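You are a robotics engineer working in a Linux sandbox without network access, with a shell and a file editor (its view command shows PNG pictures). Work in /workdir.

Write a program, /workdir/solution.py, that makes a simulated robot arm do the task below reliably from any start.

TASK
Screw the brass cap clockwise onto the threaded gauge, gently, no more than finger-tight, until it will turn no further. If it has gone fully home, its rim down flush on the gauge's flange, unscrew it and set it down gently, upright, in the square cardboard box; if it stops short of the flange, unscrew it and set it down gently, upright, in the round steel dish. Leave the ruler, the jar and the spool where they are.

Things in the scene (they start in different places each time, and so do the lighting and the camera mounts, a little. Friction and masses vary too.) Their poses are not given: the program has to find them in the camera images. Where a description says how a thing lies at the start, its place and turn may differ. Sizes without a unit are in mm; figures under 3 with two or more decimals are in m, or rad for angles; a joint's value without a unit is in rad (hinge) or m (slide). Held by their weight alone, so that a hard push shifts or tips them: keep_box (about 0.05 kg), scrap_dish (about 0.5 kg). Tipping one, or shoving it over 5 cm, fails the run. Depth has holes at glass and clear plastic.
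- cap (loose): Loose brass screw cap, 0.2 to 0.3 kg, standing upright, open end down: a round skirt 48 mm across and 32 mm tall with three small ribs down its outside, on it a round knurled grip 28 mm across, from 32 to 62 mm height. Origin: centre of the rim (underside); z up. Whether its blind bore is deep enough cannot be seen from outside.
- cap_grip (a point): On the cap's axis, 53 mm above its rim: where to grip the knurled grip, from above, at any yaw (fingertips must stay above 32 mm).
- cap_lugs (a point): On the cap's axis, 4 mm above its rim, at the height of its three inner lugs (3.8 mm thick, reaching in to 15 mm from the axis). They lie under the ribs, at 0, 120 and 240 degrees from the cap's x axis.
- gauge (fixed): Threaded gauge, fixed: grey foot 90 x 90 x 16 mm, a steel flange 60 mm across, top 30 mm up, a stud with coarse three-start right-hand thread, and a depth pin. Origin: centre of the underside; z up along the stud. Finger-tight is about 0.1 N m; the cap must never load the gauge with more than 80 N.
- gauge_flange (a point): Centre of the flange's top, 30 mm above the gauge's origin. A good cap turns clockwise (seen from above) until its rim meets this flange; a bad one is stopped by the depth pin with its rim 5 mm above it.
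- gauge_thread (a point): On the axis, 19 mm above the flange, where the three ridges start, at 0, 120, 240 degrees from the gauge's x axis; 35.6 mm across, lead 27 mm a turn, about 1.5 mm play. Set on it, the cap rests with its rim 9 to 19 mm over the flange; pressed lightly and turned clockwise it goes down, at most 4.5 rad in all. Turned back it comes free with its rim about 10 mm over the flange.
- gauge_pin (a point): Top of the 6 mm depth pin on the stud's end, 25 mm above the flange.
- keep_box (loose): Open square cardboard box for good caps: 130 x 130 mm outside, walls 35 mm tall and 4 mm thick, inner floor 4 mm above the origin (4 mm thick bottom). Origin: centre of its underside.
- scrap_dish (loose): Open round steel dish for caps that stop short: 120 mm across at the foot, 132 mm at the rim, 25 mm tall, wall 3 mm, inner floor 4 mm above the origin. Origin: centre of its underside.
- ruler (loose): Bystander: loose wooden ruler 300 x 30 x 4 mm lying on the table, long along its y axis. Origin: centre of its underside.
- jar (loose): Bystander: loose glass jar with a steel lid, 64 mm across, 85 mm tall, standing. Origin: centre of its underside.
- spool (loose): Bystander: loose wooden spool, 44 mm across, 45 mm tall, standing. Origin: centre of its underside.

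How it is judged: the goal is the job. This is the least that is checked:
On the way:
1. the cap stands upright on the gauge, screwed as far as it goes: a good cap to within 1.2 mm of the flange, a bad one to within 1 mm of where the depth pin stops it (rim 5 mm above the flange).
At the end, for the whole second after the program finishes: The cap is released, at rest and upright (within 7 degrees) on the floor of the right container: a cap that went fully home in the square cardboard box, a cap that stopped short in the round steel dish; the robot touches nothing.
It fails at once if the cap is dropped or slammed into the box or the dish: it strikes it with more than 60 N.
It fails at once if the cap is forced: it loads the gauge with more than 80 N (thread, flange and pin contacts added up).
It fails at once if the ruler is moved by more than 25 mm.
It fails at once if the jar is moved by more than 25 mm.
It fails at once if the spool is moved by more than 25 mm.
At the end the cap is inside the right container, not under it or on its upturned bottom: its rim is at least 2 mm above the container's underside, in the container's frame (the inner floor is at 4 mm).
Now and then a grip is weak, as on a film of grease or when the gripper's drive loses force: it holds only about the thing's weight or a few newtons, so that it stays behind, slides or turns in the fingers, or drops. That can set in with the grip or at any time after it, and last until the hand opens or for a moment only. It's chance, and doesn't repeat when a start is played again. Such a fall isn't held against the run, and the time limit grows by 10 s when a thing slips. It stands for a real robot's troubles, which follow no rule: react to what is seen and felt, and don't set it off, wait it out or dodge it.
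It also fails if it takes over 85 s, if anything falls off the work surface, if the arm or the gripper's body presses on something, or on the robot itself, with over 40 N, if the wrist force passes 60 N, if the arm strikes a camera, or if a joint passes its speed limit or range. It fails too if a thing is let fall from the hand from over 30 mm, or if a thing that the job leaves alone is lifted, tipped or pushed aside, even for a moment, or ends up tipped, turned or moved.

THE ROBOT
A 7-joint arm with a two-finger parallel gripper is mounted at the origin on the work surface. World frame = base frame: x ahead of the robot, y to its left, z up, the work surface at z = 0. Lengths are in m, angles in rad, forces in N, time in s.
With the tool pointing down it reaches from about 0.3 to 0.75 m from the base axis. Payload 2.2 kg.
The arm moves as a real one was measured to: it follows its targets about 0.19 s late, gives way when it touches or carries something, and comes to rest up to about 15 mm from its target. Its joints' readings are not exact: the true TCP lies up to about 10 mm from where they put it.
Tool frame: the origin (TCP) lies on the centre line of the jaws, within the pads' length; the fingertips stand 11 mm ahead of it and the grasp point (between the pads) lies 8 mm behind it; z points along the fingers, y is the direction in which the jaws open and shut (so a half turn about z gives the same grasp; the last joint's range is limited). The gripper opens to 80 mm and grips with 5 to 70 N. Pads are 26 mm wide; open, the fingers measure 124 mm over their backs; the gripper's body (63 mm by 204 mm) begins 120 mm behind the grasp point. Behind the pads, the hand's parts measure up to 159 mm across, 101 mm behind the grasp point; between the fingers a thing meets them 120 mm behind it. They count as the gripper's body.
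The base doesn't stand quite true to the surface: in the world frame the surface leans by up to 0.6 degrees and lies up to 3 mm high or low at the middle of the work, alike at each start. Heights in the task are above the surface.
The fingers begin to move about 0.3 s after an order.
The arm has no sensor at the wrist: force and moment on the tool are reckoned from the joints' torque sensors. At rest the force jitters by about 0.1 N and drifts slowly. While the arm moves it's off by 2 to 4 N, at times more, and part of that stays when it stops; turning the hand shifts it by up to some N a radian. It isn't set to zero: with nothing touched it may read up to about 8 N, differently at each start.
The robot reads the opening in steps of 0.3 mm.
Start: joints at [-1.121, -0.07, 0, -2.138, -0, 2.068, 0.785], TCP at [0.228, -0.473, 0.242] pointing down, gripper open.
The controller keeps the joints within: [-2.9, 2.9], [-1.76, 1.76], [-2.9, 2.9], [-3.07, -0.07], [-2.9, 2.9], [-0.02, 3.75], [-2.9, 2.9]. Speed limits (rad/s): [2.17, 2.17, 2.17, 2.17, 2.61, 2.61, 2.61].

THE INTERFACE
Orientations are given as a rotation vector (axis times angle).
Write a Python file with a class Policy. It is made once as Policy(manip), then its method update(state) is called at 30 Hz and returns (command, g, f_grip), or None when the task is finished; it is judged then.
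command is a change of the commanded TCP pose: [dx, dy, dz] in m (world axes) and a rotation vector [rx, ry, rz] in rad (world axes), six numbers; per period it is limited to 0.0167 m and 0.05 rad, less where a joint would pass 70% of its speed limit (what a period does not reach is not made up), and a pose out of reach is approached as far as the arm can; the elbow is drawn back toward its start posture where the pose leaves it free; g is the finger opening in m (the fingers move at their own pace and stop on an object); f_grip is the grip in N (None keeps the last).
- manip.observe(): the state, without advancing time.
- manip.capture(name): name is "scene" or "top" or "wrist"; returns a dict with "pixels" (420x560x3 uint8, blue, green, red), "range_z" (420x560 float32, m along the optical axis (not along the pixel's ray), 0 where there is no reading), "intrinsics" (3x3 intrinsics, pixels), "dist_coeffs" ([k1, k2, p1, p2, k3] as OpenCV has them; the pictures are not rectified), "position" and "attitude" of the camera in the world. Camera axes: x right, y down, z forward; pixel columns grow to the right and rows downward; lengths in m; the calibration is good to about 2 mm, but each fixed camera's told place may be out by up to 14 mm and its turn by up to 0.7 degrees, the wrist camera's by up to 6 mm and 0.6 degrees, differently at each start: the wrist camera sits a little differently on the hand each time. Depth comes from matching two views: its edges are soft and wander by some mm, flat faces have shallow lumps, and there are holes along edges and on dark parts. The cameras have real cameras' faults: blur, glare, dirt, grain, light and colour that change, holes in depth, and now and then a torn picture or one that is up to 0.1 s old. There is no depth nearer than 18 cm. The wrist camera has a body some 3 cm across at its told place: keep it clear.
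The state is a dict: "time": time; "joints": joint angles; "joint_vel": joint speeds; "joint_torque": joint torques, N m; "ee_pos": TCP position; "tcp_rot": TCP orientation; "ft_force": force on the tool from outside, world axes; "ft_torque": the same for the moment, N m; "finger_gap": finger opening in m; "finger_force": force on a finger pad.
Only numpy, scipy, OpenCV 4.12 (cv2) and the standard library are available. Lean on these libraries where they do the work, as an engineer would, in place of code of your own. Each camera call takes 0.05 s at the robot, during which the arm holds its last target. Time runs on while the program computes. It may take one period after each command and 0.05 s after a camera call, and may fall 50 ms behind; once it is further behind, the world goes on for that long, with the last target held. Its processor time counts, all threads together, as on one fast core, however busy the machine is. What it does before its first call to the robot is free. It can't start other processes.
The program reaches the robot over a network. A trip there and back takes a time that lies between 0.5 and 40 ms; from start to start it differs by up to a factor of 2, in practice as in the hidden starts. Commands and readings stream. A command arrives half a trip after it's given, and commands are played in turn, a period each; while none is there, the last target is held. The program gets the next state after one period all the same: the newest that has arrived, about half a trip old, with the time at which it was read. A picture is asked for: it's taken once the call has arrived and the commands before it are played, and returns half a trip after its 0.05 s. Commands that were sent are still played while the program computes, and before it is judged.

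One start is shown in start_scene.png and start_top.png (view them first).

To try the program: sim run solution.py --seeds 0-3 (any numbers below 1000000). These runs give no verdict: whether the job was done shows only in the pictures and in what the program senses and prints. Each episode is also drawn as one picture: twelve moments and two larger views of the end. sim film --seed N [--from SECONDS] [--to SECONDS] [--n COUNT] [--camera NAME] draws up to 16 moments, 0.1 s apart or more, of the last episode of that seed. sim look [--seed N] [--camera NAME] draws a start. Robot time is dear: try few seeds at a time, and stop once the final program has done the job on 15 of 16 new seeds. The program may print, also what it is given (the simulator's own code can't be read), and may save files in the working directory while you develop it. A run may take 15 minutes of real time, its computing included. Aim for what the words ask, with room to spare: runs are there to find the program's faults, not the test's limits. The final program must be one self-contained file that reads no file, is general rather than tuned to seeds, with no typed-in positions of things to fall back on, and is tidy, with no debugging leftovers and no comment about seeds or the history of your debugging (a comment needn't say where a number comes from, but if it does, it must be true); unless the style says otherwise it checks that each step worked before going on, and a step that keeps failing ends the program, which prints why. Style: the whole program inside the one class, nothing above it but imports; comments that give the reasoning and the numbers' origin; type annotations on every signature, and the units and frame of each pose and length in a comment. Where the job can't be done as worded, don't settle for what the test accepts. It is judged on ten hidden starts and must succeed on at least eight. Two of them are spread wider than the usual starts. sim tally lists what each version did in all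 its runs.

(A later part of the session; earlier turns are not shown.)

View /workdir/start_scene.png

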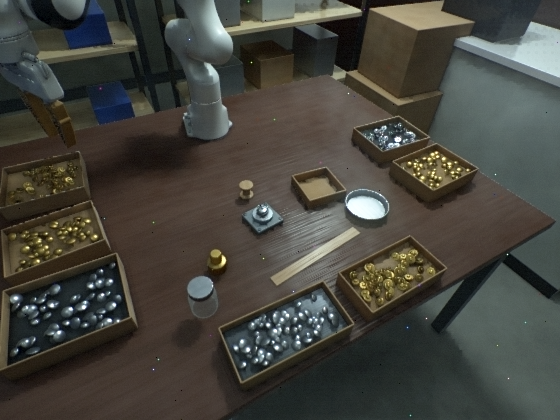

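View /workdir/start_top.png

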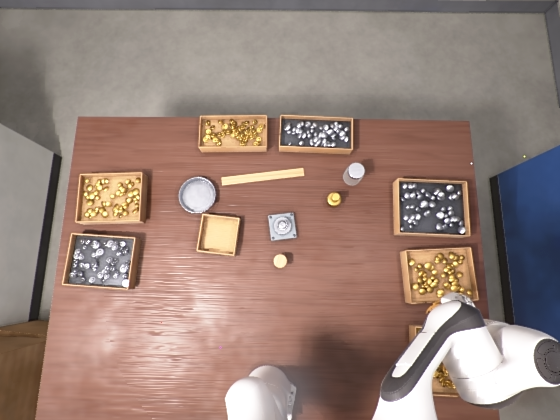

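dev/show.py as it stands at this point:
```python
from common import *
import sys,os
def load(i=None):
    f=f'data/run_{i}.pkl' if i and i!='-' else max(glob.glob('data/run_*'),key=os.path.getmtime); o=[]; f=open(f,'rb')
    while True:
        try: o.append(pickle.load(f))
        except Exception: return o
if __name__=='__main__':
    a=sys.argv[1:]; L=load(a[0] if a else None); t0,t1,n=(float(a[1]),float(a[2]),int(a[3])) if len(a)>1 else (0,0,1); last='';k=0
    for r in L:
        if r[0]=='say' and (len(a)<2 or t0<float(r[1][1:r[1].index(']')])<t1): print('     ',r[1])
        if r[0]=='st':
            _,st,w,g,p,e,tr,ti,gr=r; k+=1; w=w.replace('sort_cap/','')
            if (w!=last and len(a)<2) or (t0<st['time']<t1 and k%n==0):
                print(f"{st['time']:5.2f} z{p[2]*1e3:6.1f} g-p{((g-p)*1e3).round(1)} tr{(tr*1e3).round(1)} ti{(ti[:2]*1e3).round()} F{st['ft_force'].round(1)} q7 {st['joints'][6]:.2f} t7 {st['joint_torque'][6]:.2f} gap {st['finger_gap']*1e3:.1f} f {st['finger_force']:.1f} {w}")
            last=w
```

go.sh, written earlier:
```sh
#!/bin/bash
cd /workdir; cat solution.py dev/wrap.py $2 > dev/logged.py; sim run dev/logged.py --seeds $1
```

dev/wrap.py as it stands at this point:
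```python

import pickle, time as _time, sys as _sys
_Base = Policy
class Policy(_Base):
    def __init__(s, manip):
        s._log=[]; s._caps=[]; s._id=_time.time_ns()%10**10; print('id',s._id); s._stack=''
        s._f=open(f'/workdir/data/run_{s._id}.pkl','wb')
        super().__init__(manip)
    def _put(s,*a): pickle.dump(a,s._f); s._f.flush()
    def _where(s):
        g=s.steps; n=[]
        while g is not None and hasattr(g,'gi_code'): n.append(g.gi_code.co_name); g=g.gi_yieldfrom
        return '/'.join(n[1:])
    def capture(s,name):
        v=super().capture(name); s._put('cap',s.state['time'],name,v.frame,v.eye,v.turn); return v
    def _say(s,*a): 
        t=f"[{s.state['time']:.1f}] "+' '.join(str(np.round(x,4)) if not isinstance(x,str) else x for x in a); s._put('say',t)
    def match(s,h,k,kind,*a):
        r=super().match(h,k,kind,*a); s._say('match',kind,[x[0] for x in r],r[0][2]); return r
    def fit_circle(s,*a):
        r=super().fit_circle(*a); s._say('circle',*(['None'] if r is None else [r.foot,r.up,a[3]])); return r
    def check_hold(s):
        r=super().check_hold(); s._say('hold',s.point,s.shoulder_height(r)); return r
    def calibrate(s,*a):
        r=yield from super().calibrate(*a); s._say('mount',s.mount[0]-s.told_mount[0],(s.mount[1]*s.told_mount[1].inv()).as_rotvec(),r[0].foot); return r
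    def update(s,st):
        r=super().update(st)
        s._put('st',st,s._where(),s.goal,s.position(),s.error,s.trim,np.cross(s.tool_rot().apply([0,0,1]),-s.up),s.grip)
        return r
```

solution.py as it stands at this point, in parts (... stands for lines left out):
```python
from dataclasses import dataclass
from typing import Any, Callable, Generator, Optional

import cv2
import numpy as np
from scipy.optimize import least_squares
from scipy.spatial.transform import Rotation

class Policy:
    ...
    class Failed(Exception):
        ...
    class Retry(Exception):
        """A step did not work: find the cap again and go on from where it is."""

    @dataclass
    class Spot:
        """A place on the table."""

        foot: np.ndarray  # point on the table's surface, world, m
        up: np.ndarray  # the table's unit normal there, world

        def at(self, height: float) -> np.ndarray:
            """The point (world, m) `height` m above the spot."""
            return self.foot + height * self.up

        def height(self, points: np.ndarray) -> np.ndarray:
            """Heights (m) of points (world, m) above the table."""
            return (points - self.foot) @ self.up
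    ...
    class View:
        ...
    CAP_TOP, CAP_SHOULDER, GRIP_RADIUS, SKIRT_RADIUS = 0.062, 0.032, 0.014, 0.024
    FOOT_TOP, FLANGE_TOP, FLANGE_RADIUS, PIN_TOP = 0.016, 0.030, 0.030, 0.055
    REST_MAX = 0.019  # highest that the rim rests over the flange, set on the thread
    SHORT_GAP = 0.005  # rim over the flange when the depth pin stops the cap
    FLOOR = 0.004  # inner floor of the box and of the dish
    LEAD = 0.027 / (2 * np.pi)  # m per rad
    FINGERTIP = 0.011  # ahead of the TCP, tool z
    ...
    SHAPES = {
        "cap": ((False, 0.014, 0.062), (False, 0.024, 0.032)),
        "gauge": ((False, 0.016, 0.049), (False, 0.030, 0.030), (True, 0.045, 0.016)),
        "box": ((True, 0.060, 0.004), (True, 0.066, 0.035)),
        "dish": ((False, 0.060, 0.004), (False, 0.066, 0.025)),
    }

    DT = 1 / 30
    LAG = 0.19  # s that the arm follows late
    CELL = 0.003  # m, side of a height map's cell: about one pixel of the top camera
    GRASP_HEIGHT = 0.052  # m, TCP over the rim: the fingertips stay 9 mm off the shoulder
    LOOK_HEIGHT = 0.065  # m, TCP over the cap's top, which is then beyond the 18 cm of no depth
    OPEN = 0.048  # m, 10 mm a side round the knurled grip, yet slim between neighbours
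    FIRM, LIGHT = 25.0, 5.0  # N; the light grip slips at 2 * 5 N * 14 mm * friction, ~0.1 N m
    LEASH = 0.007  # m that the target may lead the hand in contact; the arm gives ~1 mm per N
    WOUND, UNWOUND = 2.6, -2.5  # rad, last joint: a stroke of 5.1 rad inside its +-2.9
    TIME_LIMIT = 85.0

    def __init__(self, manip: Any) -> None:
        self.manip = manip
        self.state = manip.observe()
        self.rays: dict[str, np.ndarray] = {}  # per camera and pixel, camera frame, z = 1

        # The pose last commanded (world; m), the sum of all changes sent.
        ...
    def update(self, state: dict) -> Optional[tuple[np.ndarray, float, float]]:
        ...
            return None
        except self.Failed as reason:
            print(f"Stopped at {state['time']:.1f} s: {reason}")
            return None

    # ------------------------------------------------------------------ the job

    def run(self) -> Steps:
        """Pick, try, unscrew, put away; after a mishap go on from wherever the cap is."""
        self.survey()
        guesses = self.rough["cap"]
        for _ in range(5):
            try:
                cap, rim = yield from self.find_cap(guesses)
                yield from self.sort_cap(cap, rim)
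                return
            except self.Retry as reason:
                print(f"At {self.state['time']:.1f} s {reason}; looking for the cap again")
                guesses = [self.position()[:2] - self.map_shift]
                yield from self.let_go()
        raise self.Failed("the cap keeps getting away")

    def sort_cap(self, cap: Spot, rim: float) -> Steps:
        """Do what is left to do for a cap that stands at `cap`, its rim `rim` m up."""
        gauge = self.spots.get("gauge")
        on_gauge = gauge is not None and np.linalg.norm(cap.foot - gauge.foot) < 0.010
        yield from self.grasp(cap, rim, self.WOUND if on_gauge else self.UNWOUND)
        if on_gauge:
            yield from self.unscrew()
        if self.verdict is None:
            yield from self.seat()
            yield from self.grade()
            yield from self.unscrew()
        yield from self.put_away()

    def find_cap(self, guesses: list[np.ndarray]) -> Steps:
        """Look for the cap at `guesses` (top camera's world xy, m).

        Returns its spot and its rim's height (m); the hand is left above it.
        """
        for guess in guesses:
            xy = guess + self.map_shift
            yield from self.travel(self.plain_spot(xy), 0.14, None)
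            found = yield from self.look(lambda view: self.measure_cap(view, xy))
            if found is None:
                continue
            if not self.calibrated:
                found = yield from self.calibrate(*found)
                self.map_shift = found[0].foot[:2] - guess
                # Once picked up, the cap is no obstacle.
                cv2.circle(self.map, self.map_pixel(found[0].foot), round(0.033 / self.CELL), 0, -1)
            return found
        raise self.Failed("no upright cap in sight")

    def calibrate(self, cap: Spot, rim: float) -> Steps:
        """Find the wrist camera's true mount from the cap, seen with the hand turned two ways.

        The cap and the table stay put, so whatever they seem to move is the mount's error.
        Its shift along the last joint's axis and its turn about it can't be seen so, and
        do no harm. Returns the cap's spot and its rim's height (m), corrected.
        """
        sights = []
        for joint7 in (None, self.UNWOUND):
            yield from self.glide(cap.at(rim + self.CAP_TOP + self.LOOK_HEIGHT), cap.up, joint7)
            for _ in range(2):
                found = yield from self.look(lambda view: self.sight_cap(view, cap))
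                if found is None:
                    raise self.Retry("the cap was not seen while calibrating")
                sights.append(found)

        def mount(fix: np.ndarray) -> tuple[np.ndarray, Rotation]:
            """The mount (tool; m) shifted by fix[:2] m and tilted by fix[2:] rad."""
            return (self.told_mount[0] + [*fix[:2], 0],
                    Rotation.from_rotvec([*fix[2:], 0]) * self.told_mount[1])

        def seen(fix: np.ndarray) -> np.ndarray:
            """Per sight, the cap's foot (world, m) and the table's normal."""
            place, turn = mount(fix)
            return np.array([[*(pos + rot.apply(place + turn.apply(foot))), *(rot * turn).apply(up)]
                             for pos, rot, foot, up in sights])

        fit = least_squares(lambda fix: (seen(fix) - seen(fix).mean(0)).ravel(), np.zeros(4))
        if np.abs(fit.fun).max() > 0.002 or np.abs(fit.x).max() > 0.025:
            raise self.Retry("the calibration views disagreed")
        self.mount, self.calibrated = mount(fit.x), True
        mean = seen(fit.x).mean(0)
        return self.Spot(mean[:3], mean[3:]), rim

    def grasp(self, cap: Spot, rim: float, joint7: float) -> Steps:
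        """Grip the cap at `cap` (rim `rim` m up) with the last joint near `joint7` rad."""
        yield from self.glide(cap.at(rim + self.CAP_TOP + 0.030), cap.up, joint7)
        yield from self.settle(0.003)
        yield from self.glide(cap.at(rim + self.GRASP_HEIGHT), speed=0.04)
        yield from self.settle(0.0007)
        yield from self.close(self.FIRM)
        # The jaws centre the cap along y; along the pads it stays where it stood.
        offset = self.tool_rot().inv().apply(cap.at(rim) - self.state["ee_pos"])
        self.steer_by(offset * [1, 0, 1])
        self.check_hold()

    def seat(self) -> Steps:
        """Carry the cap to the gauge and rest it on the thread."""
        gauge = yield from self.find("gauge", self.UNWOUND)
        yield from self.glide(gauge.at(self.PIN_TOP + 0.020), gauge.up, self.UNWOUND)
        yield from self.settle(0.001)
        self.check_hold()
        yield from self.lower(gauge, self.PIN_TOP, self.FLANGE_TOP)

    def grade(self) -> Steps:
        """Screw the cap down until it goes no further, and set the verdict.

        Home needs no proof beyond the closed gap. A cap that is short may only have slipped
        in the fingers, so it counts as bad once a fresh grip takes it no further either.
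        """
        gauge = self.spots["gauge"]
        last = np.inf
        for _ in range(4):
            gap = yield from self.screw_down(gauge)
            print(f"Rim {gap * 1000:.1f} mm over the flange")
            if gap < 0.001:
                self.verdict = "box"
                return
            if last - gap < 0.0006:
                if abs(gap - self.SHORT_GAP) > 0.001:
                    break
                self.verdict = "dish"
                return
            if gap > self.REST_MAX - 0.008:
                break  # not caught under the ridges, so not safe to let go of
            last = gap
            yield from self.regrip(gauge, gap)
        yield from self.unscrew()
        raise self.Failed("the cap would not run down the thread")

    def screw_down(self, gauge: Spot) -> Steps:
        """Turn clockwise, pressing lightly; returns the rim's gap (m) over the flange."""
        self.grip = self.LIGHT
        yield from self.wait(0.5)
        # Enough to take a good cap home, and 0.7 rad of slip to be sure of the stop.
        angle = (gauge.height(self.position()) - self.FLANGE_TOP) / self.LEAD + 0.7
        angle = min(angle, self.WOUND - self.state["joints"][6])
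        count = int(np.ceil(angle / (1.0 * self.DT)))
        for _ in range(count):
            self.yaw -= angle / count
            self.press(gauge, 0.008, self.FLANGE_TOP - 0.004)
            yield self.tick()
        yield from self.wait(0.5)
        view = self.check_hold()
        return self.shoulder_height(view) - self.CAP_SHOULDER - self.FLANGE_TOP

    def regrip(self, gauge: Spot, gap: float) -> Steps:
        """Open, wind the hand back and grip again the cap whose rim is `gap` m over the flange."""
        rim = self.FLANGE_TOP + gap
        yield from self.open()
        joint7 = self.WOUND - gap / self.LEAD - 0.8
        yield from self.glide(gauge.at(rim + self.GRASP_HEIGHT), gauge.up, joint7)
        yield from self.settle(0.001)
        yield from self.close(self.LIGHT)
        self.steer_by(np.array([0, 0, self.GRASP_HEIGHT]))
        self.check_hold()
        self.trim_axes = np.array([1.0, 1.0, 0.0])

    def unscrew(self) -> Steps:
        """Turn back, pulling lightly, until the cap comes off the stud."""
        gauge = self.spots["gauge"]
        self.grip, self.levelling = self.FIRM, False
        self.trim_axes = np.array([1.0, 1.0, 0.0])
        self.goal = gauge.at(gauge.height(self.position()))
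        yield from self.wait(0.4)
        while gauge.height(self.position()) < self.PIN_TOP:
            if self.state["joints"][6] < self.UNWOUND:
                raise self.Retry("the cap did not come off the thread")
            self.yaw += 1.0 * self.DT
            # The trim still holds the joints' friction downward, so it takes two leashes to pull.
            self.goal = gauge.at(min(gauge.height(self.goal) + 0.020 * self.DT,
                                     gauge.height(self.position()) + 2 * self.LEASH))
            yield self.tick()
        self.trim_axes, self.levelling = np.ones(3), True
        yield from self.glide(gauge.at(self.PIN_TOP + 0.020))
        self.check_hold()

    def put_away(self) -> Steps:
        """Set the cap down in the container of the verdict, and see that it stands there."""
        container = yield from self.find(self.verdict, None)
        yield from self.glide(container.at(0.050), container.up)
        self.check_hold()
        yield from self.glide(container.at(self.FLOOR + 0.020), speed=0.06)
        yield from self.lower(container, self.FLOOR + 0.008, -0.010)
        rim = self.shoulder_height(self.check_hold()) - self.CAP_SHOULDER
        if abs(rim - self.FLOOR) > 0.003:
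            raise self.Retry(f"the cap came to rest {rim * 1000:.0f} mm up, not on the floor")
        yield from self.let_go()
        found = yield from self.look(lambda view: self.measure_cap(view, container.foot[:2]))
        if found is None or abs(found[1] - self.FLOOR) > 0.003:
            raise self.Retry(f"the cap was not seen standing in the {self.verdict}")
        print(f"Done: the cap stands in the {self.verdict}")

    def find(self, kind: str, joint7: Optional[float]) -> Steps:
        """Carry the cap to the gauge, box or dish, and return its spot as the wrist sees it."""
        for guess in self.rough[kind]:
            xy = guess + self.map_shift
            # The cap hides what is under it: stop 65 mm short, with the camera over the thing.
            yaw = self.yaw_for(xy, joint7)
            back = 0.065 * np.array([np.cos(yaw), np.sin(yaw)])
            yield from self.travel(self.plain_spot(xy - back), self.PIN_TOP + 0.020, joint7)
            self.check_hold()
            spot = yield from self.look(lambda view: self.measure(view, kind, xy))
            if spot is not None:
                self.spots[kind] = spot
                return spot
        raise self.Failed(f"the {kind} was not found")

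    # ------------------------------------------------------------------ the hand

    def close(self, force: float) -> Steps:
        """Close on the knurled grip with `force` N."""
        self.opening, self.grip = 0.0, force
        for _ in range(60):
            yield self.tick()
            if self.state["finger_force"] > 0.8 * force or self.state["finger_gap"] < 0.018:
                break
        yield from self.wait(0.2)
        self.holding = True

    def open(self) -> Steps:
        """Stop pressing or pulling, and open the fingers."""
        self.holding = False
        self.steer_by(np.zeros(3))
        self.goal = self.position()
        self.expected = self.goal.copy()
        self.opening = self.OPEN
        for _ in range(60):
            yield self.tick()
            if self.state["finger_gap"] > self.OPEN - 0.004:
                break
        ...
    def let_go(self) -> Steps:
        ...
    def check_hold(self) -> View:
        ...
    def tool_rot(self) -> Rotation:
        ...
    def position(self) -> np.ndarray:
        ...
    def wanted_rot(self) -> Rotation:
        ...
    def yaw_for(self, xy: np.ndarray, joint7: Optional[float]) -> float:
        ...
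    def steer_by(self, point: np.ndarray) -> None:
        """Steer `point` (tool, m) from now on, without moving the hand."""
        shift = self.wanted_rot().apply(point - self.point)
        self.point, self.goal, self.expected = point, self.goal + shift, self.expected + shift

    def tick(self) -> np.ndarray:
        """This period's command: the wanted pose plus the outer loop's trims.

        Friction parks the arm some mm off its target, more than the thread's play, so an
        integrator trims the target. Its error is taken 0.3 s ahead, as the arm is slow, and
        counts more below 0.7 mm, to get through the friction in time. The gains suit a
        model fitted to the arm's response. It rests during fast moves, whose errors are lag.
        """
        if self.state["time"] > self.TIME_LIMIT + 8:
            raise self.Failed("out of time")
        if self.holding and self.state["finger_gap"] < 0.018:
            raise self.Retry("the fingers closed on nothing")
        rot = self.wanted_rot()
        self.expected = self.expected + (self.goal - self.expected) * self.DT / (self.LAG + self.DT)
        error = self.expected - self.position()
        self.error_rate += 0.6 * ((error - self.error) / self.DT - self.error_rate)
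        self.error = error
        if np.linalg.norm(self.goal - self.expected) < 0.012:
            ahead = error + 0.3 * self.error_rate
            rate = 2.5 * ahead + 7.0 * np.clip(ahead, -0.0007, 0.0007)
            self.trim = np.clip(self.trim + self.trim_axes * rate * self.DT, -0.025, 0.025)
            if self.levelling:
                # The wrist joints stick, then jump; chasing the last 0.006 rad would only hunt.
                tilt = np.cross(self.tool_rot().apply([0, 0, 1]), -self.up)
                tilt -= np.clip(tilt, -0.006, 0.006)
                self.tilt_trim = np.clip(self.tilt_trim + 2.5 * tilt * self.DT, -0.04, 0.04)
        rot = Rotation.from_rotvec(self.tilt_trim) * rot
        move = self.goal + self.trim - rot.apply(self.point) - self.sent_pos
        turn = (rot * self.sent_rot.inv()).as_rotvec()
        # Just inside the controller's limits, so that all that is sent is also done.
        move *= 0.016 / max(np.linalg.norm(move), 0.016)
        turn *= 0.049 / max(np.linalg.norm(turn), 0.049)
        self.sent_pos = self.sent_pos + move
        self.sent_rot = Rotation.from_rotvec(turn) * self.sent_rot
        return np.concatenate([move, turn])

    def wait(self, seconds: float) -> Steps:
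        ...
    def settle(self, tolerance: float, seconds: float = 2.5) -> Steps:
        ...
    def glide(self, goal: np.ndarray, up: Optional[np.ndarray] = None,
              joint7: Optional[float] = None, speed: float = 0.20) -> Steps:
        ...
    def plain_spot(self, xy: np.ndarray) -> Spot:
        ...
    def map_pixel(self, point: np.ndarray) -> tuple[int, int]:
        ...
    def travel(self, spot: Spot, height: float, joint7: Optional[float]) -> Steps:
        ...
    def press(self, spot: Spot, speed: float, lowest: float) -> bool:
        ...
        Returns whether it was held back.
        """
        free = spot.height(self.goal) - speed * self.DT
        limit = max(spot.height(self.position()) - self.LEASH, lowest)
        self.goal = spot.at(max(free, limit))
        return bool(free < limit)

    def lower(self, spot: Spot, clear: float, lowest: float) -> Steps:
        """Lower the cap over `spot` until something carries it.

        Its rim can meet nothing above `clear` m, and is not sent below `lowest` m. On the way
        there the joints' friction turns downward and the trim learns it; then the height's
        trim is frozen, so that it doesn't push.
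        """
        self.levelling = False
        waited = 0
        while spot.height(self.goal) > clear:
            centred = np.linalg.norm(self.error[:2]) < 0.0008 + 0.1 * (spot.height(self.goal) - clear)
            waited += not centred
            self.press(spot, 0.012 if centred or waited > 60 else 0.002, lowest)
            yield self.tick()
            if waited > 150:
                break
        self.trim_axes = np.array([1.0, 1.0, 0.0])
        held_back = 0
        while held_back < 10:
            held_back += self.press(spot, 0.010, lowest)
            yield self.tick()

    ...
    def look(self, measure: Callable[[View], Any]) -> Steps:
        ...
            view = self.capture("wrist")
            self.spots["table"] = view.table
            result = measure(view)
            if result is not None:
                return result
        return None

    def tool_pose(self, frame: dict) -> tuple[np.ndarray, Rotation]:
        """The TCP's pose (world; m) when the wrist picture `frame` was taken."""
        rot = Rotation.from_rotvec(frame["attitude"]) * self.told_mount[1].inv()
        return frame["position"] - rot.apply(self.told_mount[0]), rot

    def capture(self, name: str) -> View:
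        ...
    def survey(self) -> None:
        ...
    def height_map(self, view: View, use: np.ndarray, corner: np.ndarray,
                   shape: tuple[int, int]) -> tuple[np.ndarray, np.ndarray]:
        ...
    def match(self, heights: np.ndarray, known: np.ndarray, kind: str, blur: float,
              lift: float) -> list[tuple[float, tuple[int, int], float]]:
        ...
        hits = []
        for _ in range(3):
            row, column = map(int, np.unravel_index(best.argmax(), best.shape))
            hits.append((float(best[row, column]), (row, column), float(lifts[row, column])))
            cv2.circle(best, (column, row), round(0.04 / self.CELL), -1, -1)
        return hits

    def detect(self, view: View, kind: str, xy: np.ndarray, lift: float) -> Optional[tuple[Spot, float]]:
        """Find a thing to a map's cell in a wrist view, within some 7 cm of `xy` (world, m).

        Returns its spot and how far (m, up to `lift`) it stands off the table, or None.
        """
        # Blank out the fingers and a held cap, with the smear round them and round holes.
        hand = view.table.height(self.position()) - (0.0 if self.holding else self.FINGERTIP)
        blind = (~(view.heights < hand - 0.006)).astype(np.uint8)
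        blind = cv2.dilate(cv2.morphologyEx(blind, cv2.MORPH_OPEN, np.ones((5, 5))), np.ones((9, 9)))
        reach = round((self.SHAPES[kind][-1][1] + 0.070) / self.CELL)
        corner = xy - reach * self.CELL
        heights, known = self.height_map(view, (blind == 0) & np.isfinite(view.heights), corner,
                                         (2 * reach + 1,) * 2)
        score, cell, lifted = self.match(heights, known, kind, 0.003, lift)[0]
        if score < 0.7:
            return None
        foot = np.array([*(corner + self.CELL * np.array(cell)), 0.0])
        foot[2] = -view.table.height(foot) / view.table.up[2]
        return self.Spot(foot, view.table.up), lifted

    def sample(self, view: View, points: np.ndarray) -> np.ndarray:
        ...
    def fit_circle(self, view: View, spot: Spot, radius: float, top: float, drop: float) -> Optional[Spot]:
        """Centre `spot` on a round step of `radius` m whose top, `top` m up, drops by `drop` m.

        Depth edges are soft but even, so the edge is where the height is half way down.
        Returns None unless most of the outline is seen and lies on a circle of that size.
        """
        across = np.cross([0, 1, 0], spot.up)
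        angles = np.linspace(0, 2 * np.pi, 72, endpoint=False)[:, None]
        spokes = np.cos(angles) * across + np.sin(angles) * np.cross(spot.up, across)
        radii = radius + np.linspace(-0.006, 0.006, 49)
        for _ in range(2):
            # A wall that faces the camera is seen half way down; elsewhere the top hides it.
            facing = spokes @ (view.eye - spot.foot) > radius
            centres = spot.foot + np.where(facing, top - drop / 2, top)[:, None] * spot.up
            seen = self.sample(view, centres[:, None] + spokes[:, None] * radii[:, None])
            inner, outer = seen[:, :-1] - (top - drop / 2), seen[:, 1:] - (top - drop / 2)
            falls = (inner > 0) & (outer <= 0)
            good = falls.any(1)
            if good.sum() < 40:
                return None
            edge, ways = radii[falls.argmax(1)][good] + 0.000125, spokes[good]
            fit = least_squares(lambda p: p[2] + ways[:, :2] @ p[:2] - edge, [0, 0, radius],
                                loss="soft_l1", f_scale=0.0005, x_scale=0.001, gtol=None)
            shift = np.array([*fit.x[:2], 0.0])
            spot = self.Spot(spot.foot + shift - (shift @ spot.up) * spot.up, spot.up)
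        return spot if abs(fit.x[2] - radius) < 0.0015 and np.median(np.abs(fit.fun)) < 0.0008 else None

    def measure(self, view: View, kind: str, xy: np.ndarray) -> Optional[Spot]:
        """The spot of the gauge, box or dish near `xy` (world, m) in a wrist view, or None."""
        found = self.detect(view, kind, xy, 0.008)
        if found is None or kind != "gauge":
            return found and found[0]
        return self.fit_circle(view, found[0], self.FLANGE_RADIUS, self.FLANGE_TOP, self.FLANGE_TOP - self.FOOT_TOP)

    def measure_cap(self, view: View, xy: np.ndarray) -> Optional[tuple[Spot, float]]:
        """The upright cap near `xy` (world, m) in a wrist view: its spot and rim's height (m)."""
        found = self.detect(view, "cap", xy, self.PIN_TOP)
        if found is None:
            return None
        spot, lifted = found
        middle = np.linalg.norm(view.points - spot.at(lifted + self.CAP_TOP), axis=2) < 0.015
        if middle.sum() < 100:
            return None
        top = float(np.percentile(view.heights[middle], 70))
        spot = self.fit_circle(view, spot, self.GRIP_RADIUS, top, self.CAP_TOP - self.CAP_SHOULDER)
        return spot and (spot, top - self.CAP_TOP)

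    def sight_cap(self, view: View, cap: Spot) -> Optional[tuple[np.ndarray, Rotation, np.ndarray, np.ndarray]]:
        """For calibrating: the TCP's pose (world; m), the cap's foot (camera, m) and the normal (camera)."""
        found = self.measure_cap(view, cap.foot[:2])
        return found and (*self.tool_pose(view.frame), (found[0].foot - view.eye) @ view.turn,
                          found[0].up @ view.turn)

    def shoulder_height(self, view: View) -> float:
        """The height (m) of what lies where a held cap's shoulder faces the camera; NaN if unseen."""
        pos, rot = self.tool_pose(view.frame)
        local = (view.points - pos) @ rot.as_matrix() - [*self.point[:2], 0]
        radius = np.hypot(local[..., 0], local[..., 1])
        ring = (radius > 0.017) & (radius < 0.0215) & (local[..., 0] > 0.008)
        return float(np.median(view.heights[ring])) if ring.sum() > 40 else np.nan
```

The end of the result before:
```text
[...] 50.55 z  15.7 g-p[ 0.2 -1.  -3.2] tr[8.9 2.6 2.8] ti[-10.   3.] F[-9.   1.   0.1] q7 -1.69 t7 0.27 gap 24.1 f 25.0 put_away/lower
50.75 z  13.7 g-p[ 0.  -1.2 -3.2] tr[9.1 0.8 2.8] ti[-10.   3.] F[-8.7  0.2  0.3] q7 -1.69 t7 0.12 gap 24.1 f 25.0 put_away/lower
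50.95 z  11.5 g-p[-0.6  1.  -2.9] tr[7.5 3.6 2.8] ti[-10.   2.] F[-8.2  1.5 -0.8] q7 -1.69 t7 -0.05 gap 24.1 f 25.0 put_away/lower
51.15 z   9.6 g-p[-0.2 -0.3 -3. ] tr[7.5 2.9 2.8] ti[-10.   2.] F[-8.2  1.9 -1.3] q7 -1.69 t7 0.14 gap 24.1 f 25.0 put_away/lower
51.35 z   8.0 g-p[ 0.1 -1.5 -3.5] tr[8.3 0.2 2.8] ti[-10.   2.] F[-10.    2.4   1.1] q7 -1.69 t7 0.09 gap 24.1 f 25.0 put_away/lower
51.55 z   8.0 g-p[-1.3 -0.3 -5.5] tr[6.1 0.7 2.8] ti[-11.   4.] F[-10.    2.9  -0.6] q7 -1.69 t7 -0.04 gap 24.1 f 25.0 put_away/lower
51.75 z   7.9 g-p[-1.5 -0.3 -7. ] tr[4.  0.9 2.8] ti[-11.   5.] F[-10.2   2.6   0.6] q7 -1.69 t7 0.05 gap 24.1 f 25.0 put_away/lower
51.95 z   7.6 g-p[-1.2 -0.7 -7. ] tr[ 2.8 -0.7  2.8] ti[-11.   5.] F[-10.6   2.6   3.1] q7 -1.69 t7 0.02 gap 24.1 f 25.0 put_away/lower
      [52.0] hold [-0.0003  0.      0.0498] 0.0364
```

```bash
cd /workdir; cat > dev/tune2.py <<'E'
import numpy as np, itertools
from show import load
from scipy.optimize import least_squares
L=[r for r in load() if r[0]=='st']; t=np.array([r[1]['time'] for r in L]); P=np.array([r[4] for r in L]); C=np.array([r[3]+r[6] for r in L])
def plant(p,c,tt,x0):
    T,m,d,fr,b=p; g=np.arange(tt[0],tt[-1],.003); u=np.interp(g-d,t,c)-b; x=x0;v=0;o=[]
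    for k in u:
        v+=(k-x-T*v)/m*.003; v=np.sign(v)*max(0,abs(v)-fr/m*.003); x+=v*.003;o.append(x)
    return np.interp(tt,g,o)
for ax,(a,b) in [(1,(13,14.7)),(1,(7.7,9.4)),(0,(7.7,9.4)),(2,(29.3,31.6)),(2,(48,50.3))]:
    k=(t>a)&(t<b); r=least_squares(lambda p:plant(p,C[:,ax],t[k],P[k,ax][0])-P[k,ax],[.1,.012,.05,.0005,np.mean(C[k,ax]-P[k,ax])],bounds=([0,.001,0,0,-1],[1,1,.3,.02,1]),x_scale=[.1,.01,.03,.003,.003])
    print(ax,r.x.round(4),np.std(r.fun).round(5),np.std(P[k,ax]).round(4))
def sim(T,m,d,fr,ki,kb,kp,vs,e0,b0,ramp):
    x=-e0;v=0;I=b0*fr;q=[I-e0]*int(d*240+1);E=[];xp=x;w=0
    for k in range(120):
        y=x+ramp*k/30; w+=.6*((y-xp)*30-w); xp=y; e=-y
        stuck=np.clip(1-w*np.sign(e)/vs,0,1)*(abs(w)<3*vs)
        I+=(ki*e+kb*stuck*np.clip(e,-.001,.001))/30
        for _ in range(8):
            q.append(I-e0+kp*e);u=q.pop(0); v+=(u-x-T*v)/m/240; v=np.sign(v)*max(0,abs(v)-fr/m/240); x+=v/240
        E.append(e)
    return np.abs(E)
out=[]
for ki,kb,kp,vs in itertools.product([1,1.5,2,2.5],[0,2,4,7],[0,.2,.4],[.001,.002]):
    r=np.array([sim(*p,ki,kb,kp,vs,e0,b0,rp) for p in[(.2,.031,.07,.0044),(.145,.014,.09,.003),(.15,.02,.07,.006),(.08,.014,.09,.0003)] for e0 in(.001,.004) for b0 in(-1,1) for rp in(0,.001)])
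    out.append((r[:,45:].mean()*1e3,r[:,45:].max()*1e3,r[:,90:].max()*1e3,ki,kb,kp,vs*1e3))
for o in sorted(out)[:12]: print(np.round(o,2))
E
python3 dev/tune2.py
```

```text
1 [ 0.0886  0.0118  0.1053  0.0001 -0.0041] 0.00109 0.0018
1 [ 0.06    0.001   0.2152  0.0001 -0.001 ] 0.00014 0.0017
0 [ 0.198   0.001   0.1827  0.     -0.002 ] 0.00043 0.0006
2 [0.1753 0.0074 0.1494 0.     0.006 ] 0.00052 0.0062
2 [0.142  0.0056 0.1808 0.0035 0.0065] 0.00018 0.0048
[0.37 2.5  1.27 1.5  7.   0.4  1.  ]
[0.37 2.5  1.49 2.   7.   0.4  1.  ]
[0.38 2.5  1.85 2.   4.   0.4  1.  ]
[0.38 2.26 2.02 2.5  4.   0.4  1.  ]
[0.4  2.28 1.84 2.   4.   0.4  2.  ]
[0.41 2.18 2.09 2.5  4.   0.4  2.  ]
[0.42 2.5  1.91 1.   7.   0.4  1.  ]
[0.42 2.5  1.79 1.5  7.   0.2  1.  ]
[0.42 2.5  1.95 2.   4.   0.2  1.  ]
[0.42 2.17 1.72 2.5  7.   0.4  1.  ]
[0.43 2.5  1.58 2.   7.   0.2  1.  ]
[0.43 2.5  2.33 1.5  4.   0.4  1.  ]
```

```bash
cd /workdir; python3 - <<'E'
import re
s=open('solution.py').read()
def rep(a,b,n=1):
    global s
    assert s.count(a)>=1,a
    s=s.replace(a,b)
def between(a,b,new):
    global s
    i=s.index(a); j=s.index(b,i); s=s[:i]+new+s[j:]
rep('''        up: np.ndarray  # the table's unit normal there, world
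''','''        up: np.ndarray  # the table's unit normal there, world
        lift: float = 0.0  # m from the table up to the underside of the thing that is there
''')
rep("FIRM, LIGHT = 25.0","FIRM, LIGHT = 20.0")
rep("LEASH = 0.007  # m that the target may lead the hand in contact; the arm gives ~1 mm per N","LEASH = 0.006  # m that the target may lead the hand in contact; the arm gives ~1 mm per N")
rep("WOUND, UNWOUND = 2.6, -2.5  # rad, last joint: a stroke of 5.1 rad","WOUND, UNWOUND = 2.65, -2.55  # rad, last joint: a stroke of 5.2 rad")
between("    def run(self)","    def grade(self)",'''    def run(self) -> Steps:
        """Pick, try, unscrew, put away; after a mishap go on from wherever the cap is."""
        self.survey()
        guesses = self.rough["cap"]
        for _ in range(5):
            try:
                cap = yield from self.find_cap(guesses)
                yield from self.sort_cap(cap)
                return
            except self.Retry as reason:
                print(f"At {self.state['time']:.1f} s {reason}; looking for the cap again")
                guesses = [self.position()[:2] - self.map_shift]
                yield from self.let_go()
        raise self.Failed("the cap keeps getting away")

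    def sort_cap(self, cap: Spot) -> Steps:
        """Do what is left to do for a cap that stands at `cap`."""
        gauge = self.spots.get("gauge")
        on_gauge = gauge is not None and np.linalg.norm(cap.foot - gauge.foot) < 0.010
        yield from self.grasp(cap, 1.0 if on_gauge else self.UNWOUND)
        if on_gauge:
            yield from self.unscrew()
        if self.verdict is None:
            yield from self.seat()
            yield from self.grade()
            yield from self.unscrew()
        yield from self.put_away()

    def find_cap(self, guesses: list[np.ndarray]) -> Steps:
        """Look for the cap at `guesses` (top camera's world xy, m), and return its spot."""
        for guess in guesses:
            xy = guess + self.map_shift
            yield from self.travel(self.plain_spot(xy), 0.135, None)
            cap = yield from self.look("cap", xy)
            if cap is None:
                continue
            if not self.calibrated:
                cap = yield from self.calibrate(cap)
                self.map_shift = cap.foot[:2] - guess
                # Once picked up, the cap is no obstacle.
                cv2.circle(self.map, self.map_pixel(cap.foot), round(0.033 / self.CELL), 0, -1)
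            return cap
        raise self.Failed("no upright cap in sight")

    def calibrate(self, cap: Spot) -> Steps:
        """Find the wrist camera's true mount from the cap, just seen at `cap`, and a second look.

        The hand turns some 3 rad between the looks. The cap and the table stay put, so
        whatever they seem to move is the mount's error. Its shift along the last joint's
        axis and its turn about it can't be seen so, and do no harm. Returns the cap's true spot.
        """
        sights = [(self.state["ee_pos"], self.tool_rot(), cap)]
        yield from self.glide(cap.at(cap.lift + self.CAP_TOP + self.LOOK_HEIGHT), cap.up, self.UNWOUND)
        again = yield from self.look("cap", cap.foot[:2])
        if again is None:
            raise self.Retry("the cap was not seen while calibrating")
        sights.append((self.state["ee_pos"], self.tool_rot(), again))
        eye, turn = self.told_mount

        def seen(fix: np.ndarray) -> np.ndarray:
            """Per look, foot (world, m) and normal, the mount shifted fix[:2] m and tilted fix[2:] rad."""
            tilt = Rotation.from_rotvec([*fix[2:], 0])
            rows = []
            for pos, rot, spot in sights:
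                foot = eye + [*fix[:2], 0] + tilt.apply(rot.inv().apply(spot.foot - pos) - eye)
                rows.append([*(pos + rot.apply(foot)), *(rot * tilt * rot.inv()).apply(spot.up)])
            return np.array(rows)

        fit = least_squares(lambda fix: np.subtract(*seen(fix)), np.zeros(4))
        # The mount is told to within 6 mm and 0.0105 rad; twice that is a bad picture.
        if np.abs(fit.fun).max() > 0.002 or np.any(np.abs(fit.x) > [0.012, 0.012, 0.021, 0.021]):
            raise self.Retry("the calibration's two looks disagreed")
        self.mount = (eye + [*fit.x[:2], 0], Rotation.from_rotvec([*fit.x[2:], 0]) * turn)
        self.calibrated = True
        true = seen(fit.x)[1]
        return self.Spot(true[:3], true[3:], again.lift)

    def grasp(self, cap: Spot, joint7: float) -> Steps:
        """Grip the cap at `cap` with the last joint near `joint7` rad."""
        yield from self.glide(cap.at(cap.lift + self.CAP_TOP + 0.030), cap.up, joint7)
        yield from self.settle(0.004)
        yield from self.glide(cap.at(cap.lift + self.GRASP_HEIGHT), speed=0.04)
        yield from self.settle(0.0008)
        yield from self.close(self.FIRM)
        # The jaws centre the cap along y; along the pads it stays where it stood.
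        offset = self.tool_rot().inv().apply(cap.at(cap.lift) - self.state["ee_pos"])
        self.steer_by(offset * [1, 0, 1])
        self.check_hold()

    def seat(self) -> Steps:
        """Carry the cap to the gauge and rest it on the thread."""
        gauge = yield from self.find("gauge", self.UNWOUND)
        yield from self.glide(gauge.at(self.PIN_TOP + 0.020), gauge.up, self.UNWOUND)
        yield from self.settle(0.002)
        self.check_hold()
        yield from self.lower(gauge, self.PIN_TOP, self.FLANGE_TOP, 0.0008)

''')
between("        gauge = self.spots[\"gauge\"]\n        last = np.inf","    def put_away",'''        gauge = self.spots["gauge"]
        last = np.inf
        for _ in range(4):
            gap = yield from self.screw_down(gauge)
            print(f"Rim {gap * 1000:.1f} mm over the flange")
            stopped = last - gap < 0.0007  # the heights repeat to some 0.3 mm
            if gap < (0.0012 if stopped else 0.0007):
                self.verdict = "box"
                return
            if stopped and abs(gap - self.SHORT_GAP) < 0.001:
                self.verdict = "dish"
                return
            if stopped or gap > self.REST_MAX - 0.008:
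                break  # jammed, or not caught under the ridges and so not safe to let go of
            last = gap
            yield from self.regrip(gauge, gap)
        yield from self.unscrew()
        raise self.Failed("the cap would not run down the thread")

    def rim_gap(self) -> float:
        """The held cap's rim over the flange (m), from the height of its shoulder."""
        return self.shoulder_height(self.check_hold()) - self.CAP_SHOULDER - self.FLANGE_TOP

    def screw_down(self, gauge: Spot) -> Steps:
        """Turn clockwise, pressing lightly; returns the rim's gap (m) over the flange."""
        self.grip = self.LIGHT
        yield from self.wait(0.4)
        # Enough to take a good cap home, and then to slip for a while against the stop.
        angle = min(self.rim_gap() / self.LEAD + self.OVERRUN, self.WOUND - self.state["joints"][6])
        self.trim_axes, self.levelling = np.array([0.5, 0.5, 0.0]), True
        count = int(np.ceil(angle / (self.TURN_RATE * self.DT)))
        for _ in range(count):
            self.yaw -= angle / count
            self.press(gauge, 0.008, self.FLANGE_TOP - 0.004)
            yield self.tick()
        self.trim_axes = np.zeros(3)
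        yield from self.wait(0.5)
        return float(np.median([self.rim_gap() for _ in range(3)]))

    def regrip(self, gauge: Spot, gap: float) -> Steps:
        """Open, wind back if need be, and grip again the cap whose rim is `gap` m over the flange."""
        yield from self.open()
        joint7 = min(self.WOUND - gap / self.LEAD - self.OVERRUN, self.state["joints"][6])
        yield from self.glide(gauge.at(self.FLANGE_TOP + gap + self.GRASP_HEIGHT), gauge.up, joint7)
        yield from self.settle(0.001, 1.5)
        yield from self.close(self.LIGHT)
        self.trim_axes = np.zeros(3)
        self.steer_by(np.array([0, 0, self.GRASP_HEIGHT]))

    def unscrew(self) -> Steps:
        """Turn back, pulling lightly, until the cap comes off the stud."""
        gauge = self.spots["gauge"]
        self.grip, self.trim_axes = self.FIRM, np.zeros(3)
        self.goal = gauge.at(gauge.height(self.position()))
        yield from self.wait(0.3)
        self.trim_axes = np.array([0.5, 0.5, 0.0])
        deadline = self.state["time"] + 7.0  # a full stroke, and 2 s to rise
        while gauge.height(self.position()) < self.PIN_TOP:
            if self.state["time"] > deadline:
                raise self.Retry("the cap did not come off the thread")
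            if self.yaw < self.yaw_for(self.goal, self.UNWOUND):
                self.yaw += self.TURN_RATE * self.DT
            # The trim still holds the joints' friction downward, so it takes two leashes to pull.
            self.goal = gauge.at(min(gauge.height(self.goal) + 0.020 * self.DT,
                                     gauge.height(self.position()) + 2 * self.LEASH))
            yield self.tick()
        self.trim_axes = np.ones(3)
        yield from self.glide(gauge.at(self.PIN_TOP + 0.020))
        yield from self.settle(0.004)
        self.check_hold()

''')
rep("    TIME_LIMIT = 85.0\n","    TURN_RATE, OVERRUN = 1.1, 0.7  # rad/s on the thread; rad turned beyond where home should be\n    TIME_LIMIT = 85.0\n")
between("        yield from self.glide(container.at(0.050)","        rim = self.sh",'''        yield from self.glide(container.at(self.PIN_TOP + 0.010), container.up)
        yield from self.settle(0.006)
        self.check_hold()
        yield from self.glide(container.at(self.FLOOR + 0.018), speed=0.05)
        yield from self.lower(container, self.FLOOR + 0.008, -0.010, 0.010)
''')
rep('''        found = yield from self.look(lambda view: self.measure_cap(view, container.foot[:2]))
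        if found is None or abs(found[1] - self.FLOOR) > 0.003:''','''        cap = yield from self.look("cap", container.foot[:2])
        if cap is None or abs(cap.lift - self.FLOOR) > 0.003:''')
rep("self.look(lambda view: self.measure(view, kind, xy))","self.look(kind, xy)")
between("        Friction parks the arm",'        """\n        if self.state["time"] >','''        Friction parks the arm some mm off its target, more than the thread's play, so an
        integrator trims the target. With the arm's delay its gain must stay near 2/s, or it
        swings; while the hand is stuck it may be higher, to get through the friction in
        time. It rests during fast moves, whose errors are lag.
''')
between("        error = self.expected - self.position()","            self.trim = np.clip",'''        error = self.expected - self.position()
        self.error_rate += 0.6 * ((error - self.error) / self.DT - self.error_rate)
        self.error = error
        if np.linalg.norm(self.goal - self.expected) < 0.004:
            stuck = np.abs(self.error_rate) < 0.0015
            rate = 2.0 * error + 3.0 * stuck * np.clip(error, -0.001, 0.001)
''')
rep("self.tilt_trim + 2.5 * tilt","self.tilt_trim + 2.0 * tilt")
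rep("self.goal + self.trim - rot.apply","self.goal + self.trim - rot.apply")
between("    def lower(self","    def tool_pose",'''    def lower(self, spot: Spot, clear: float, lowest: float, tolerance: float) -> Steps:
        """Lower the cap over `spot` until something carries it.

        Its rim can meet nothing above `clear` m, and is not sent below `lowest` m. On the way
        there the joints' friction turns downward and the trim learns it; the descent slows
        while the cap is outside a funnel that narrows to `tolerance` m. Then the trims are
        frozen, so that they don't push.
        """
        self.levelling = False
        patience = 75  # periods
        while (left := spot.height(self.goal) - clear) > 0:
            off_centre = np.linalg.norm(self.error[:2]) > tolerance + 0.2 * left and patience > 0
            patience -= off_centre
            self.goal = spot.at(clear + left - (0.003 if off_centre else 0.012) * self.DT)
            yield self.tick()
        self.trim_axes = np.array([1.0, 1.0, 0.0])
        held_back = 0
        while held_back < 8:
            held_back += self.press(spot, 0.010, lowest)
            if held_back:
                self.trim_axes = np.zeros(3)
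            yield self.tick()

    # ------------------------------------------------------------------ sight

    def look(self, kind: str, xy: np.ndarray) -> Steps:
        """Return the spot of a thing near `xy` (world, m) by the wrist camera, or None.

        A picture may be 0.1 s older than its pose, so the trims rest until the hand does;
        and it may be torn, so two have to agree.
        """
        self.trim_axes, self.levelling = np.zeros(3), False
        still = 0
        for _ in range(60):
            yield self.tick()
            still = still + 1 if np.abs(self.state["joint_vel"]).max() < 0.012 else 0
            if still >= 3:
                break
        tolerance = 0.0005 if kind in ("cap", "gauge") else 0.005  # m
        spots: list[Policy.Spot] = []
        agreed = None
        for _ in range(5):
            view = self.capture("wrist")
            self.spots["table"] = view.table
            spot = self.measure(view, kind, xy)
            yield self.tick()
            if spot is None:
                continue
            if any(np.linalg.norm(spot.foot - other.foot) < tolerance for other in spots):
                agreed = spot
                break
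            spots.append(spot)
        self.trim_axes, self.levelling = np.ones(3), True
        return agreed

''')
rep("xy: np.ndarray, lift: float) -> Optional[tuple[Spot, float]]:","xy: np.ndarray, lift: float) -> Optional[Spot]:")
rep("Returns its spot and how far (m, up to `lift`) it stands off the table, or None.","It may stand up to `lift` m off the table. Returns its spot, or None.")
rep("return self.Spot(foot, view.table.up), lifted","return self.Spot(foot, view.table.up, lifted)")
rep("(shift @ spot.up) * spot.up, spot.up)","(shift @ spot.up) * spot.up, spot.up, spot.lift)")
between("    def measure(self","    def shoulder_height",'''    def measure(self, view: View, kind: str, xy: np.ndarray) -> Optional[Spot]:
        """The spot of an upright thing near `xy` (world, m) in a wrist view, or None."""
        spot = self.detect(view, kind, xy, self.PIN_TOP if kind == "cap" else 0.008)
        if spot is None or kind in ("box", "dish"):
            return spot
        if kind == "gauge":
            return self.fit_circle(view, spot, self.FLANGE_RADIUS, self.FLANGE_TOP, self.FLANGE_TOP - self.FOOT_TOP)
        middle = np.linalg.norm(view.points - spot.at(spot.lift + self.CAP_TOP), axis=2) < 0.015
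        if middle.sum() < 100:
            return None
        top = float(np.percentile(view.heights[middle], 65))
        spot.lift = top - self.CAP_TOP
        return self.fit_circle(view, spot, self.GRIP_RADIUS, top, self.CAP_TOP - self.CAP_SHOULDER)

''')
rep("from typing import Any, Callable, Generator","from typing import Any, Generator")
open('solution.py','w').write(s)
w=open('dev/wrap.py').read().replace("r[0].foot); return r","r.foot); return r"); open('dev/wrap.py','w').write(w)
E
dev/go.sh 2-3
```

```text
seed 2: ran (55.68 s, 0.56 s of it while the program computed)
  peaks (forces smoothed over 0.04 s; joint_speed as a share of its limit): {'wrist_N': 5.91, 'joint_speed': 0.53}
  printed:
    id 8599875324
    Rim 4.6 mm over the flange
    Rim 0.9 mm over the flange
    Rim -8.9 mm over the flange
    At 50.2 s the cap did not come off the thread; looking for the cap again
    Stopped at 54.4 s: no upright cap in sight
seed 3: ran (47.64 s, 0.57 s of it while the program computed)
  peaks (forces smoothed over 0.04 s; joint_speed as a share of its limit): {'wrist_N': 4.51, 'joint_speed': 0.53}
  printed:
    id 8599857924
    Rim -0.4 mm over the flange
    Done: the cap stands in the box
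seed 2 drawn, picture: /workdir/pics/film_20_2.png
seed 3 drawn, picture: /workdir/pics/film_20_3.png
2 run
```

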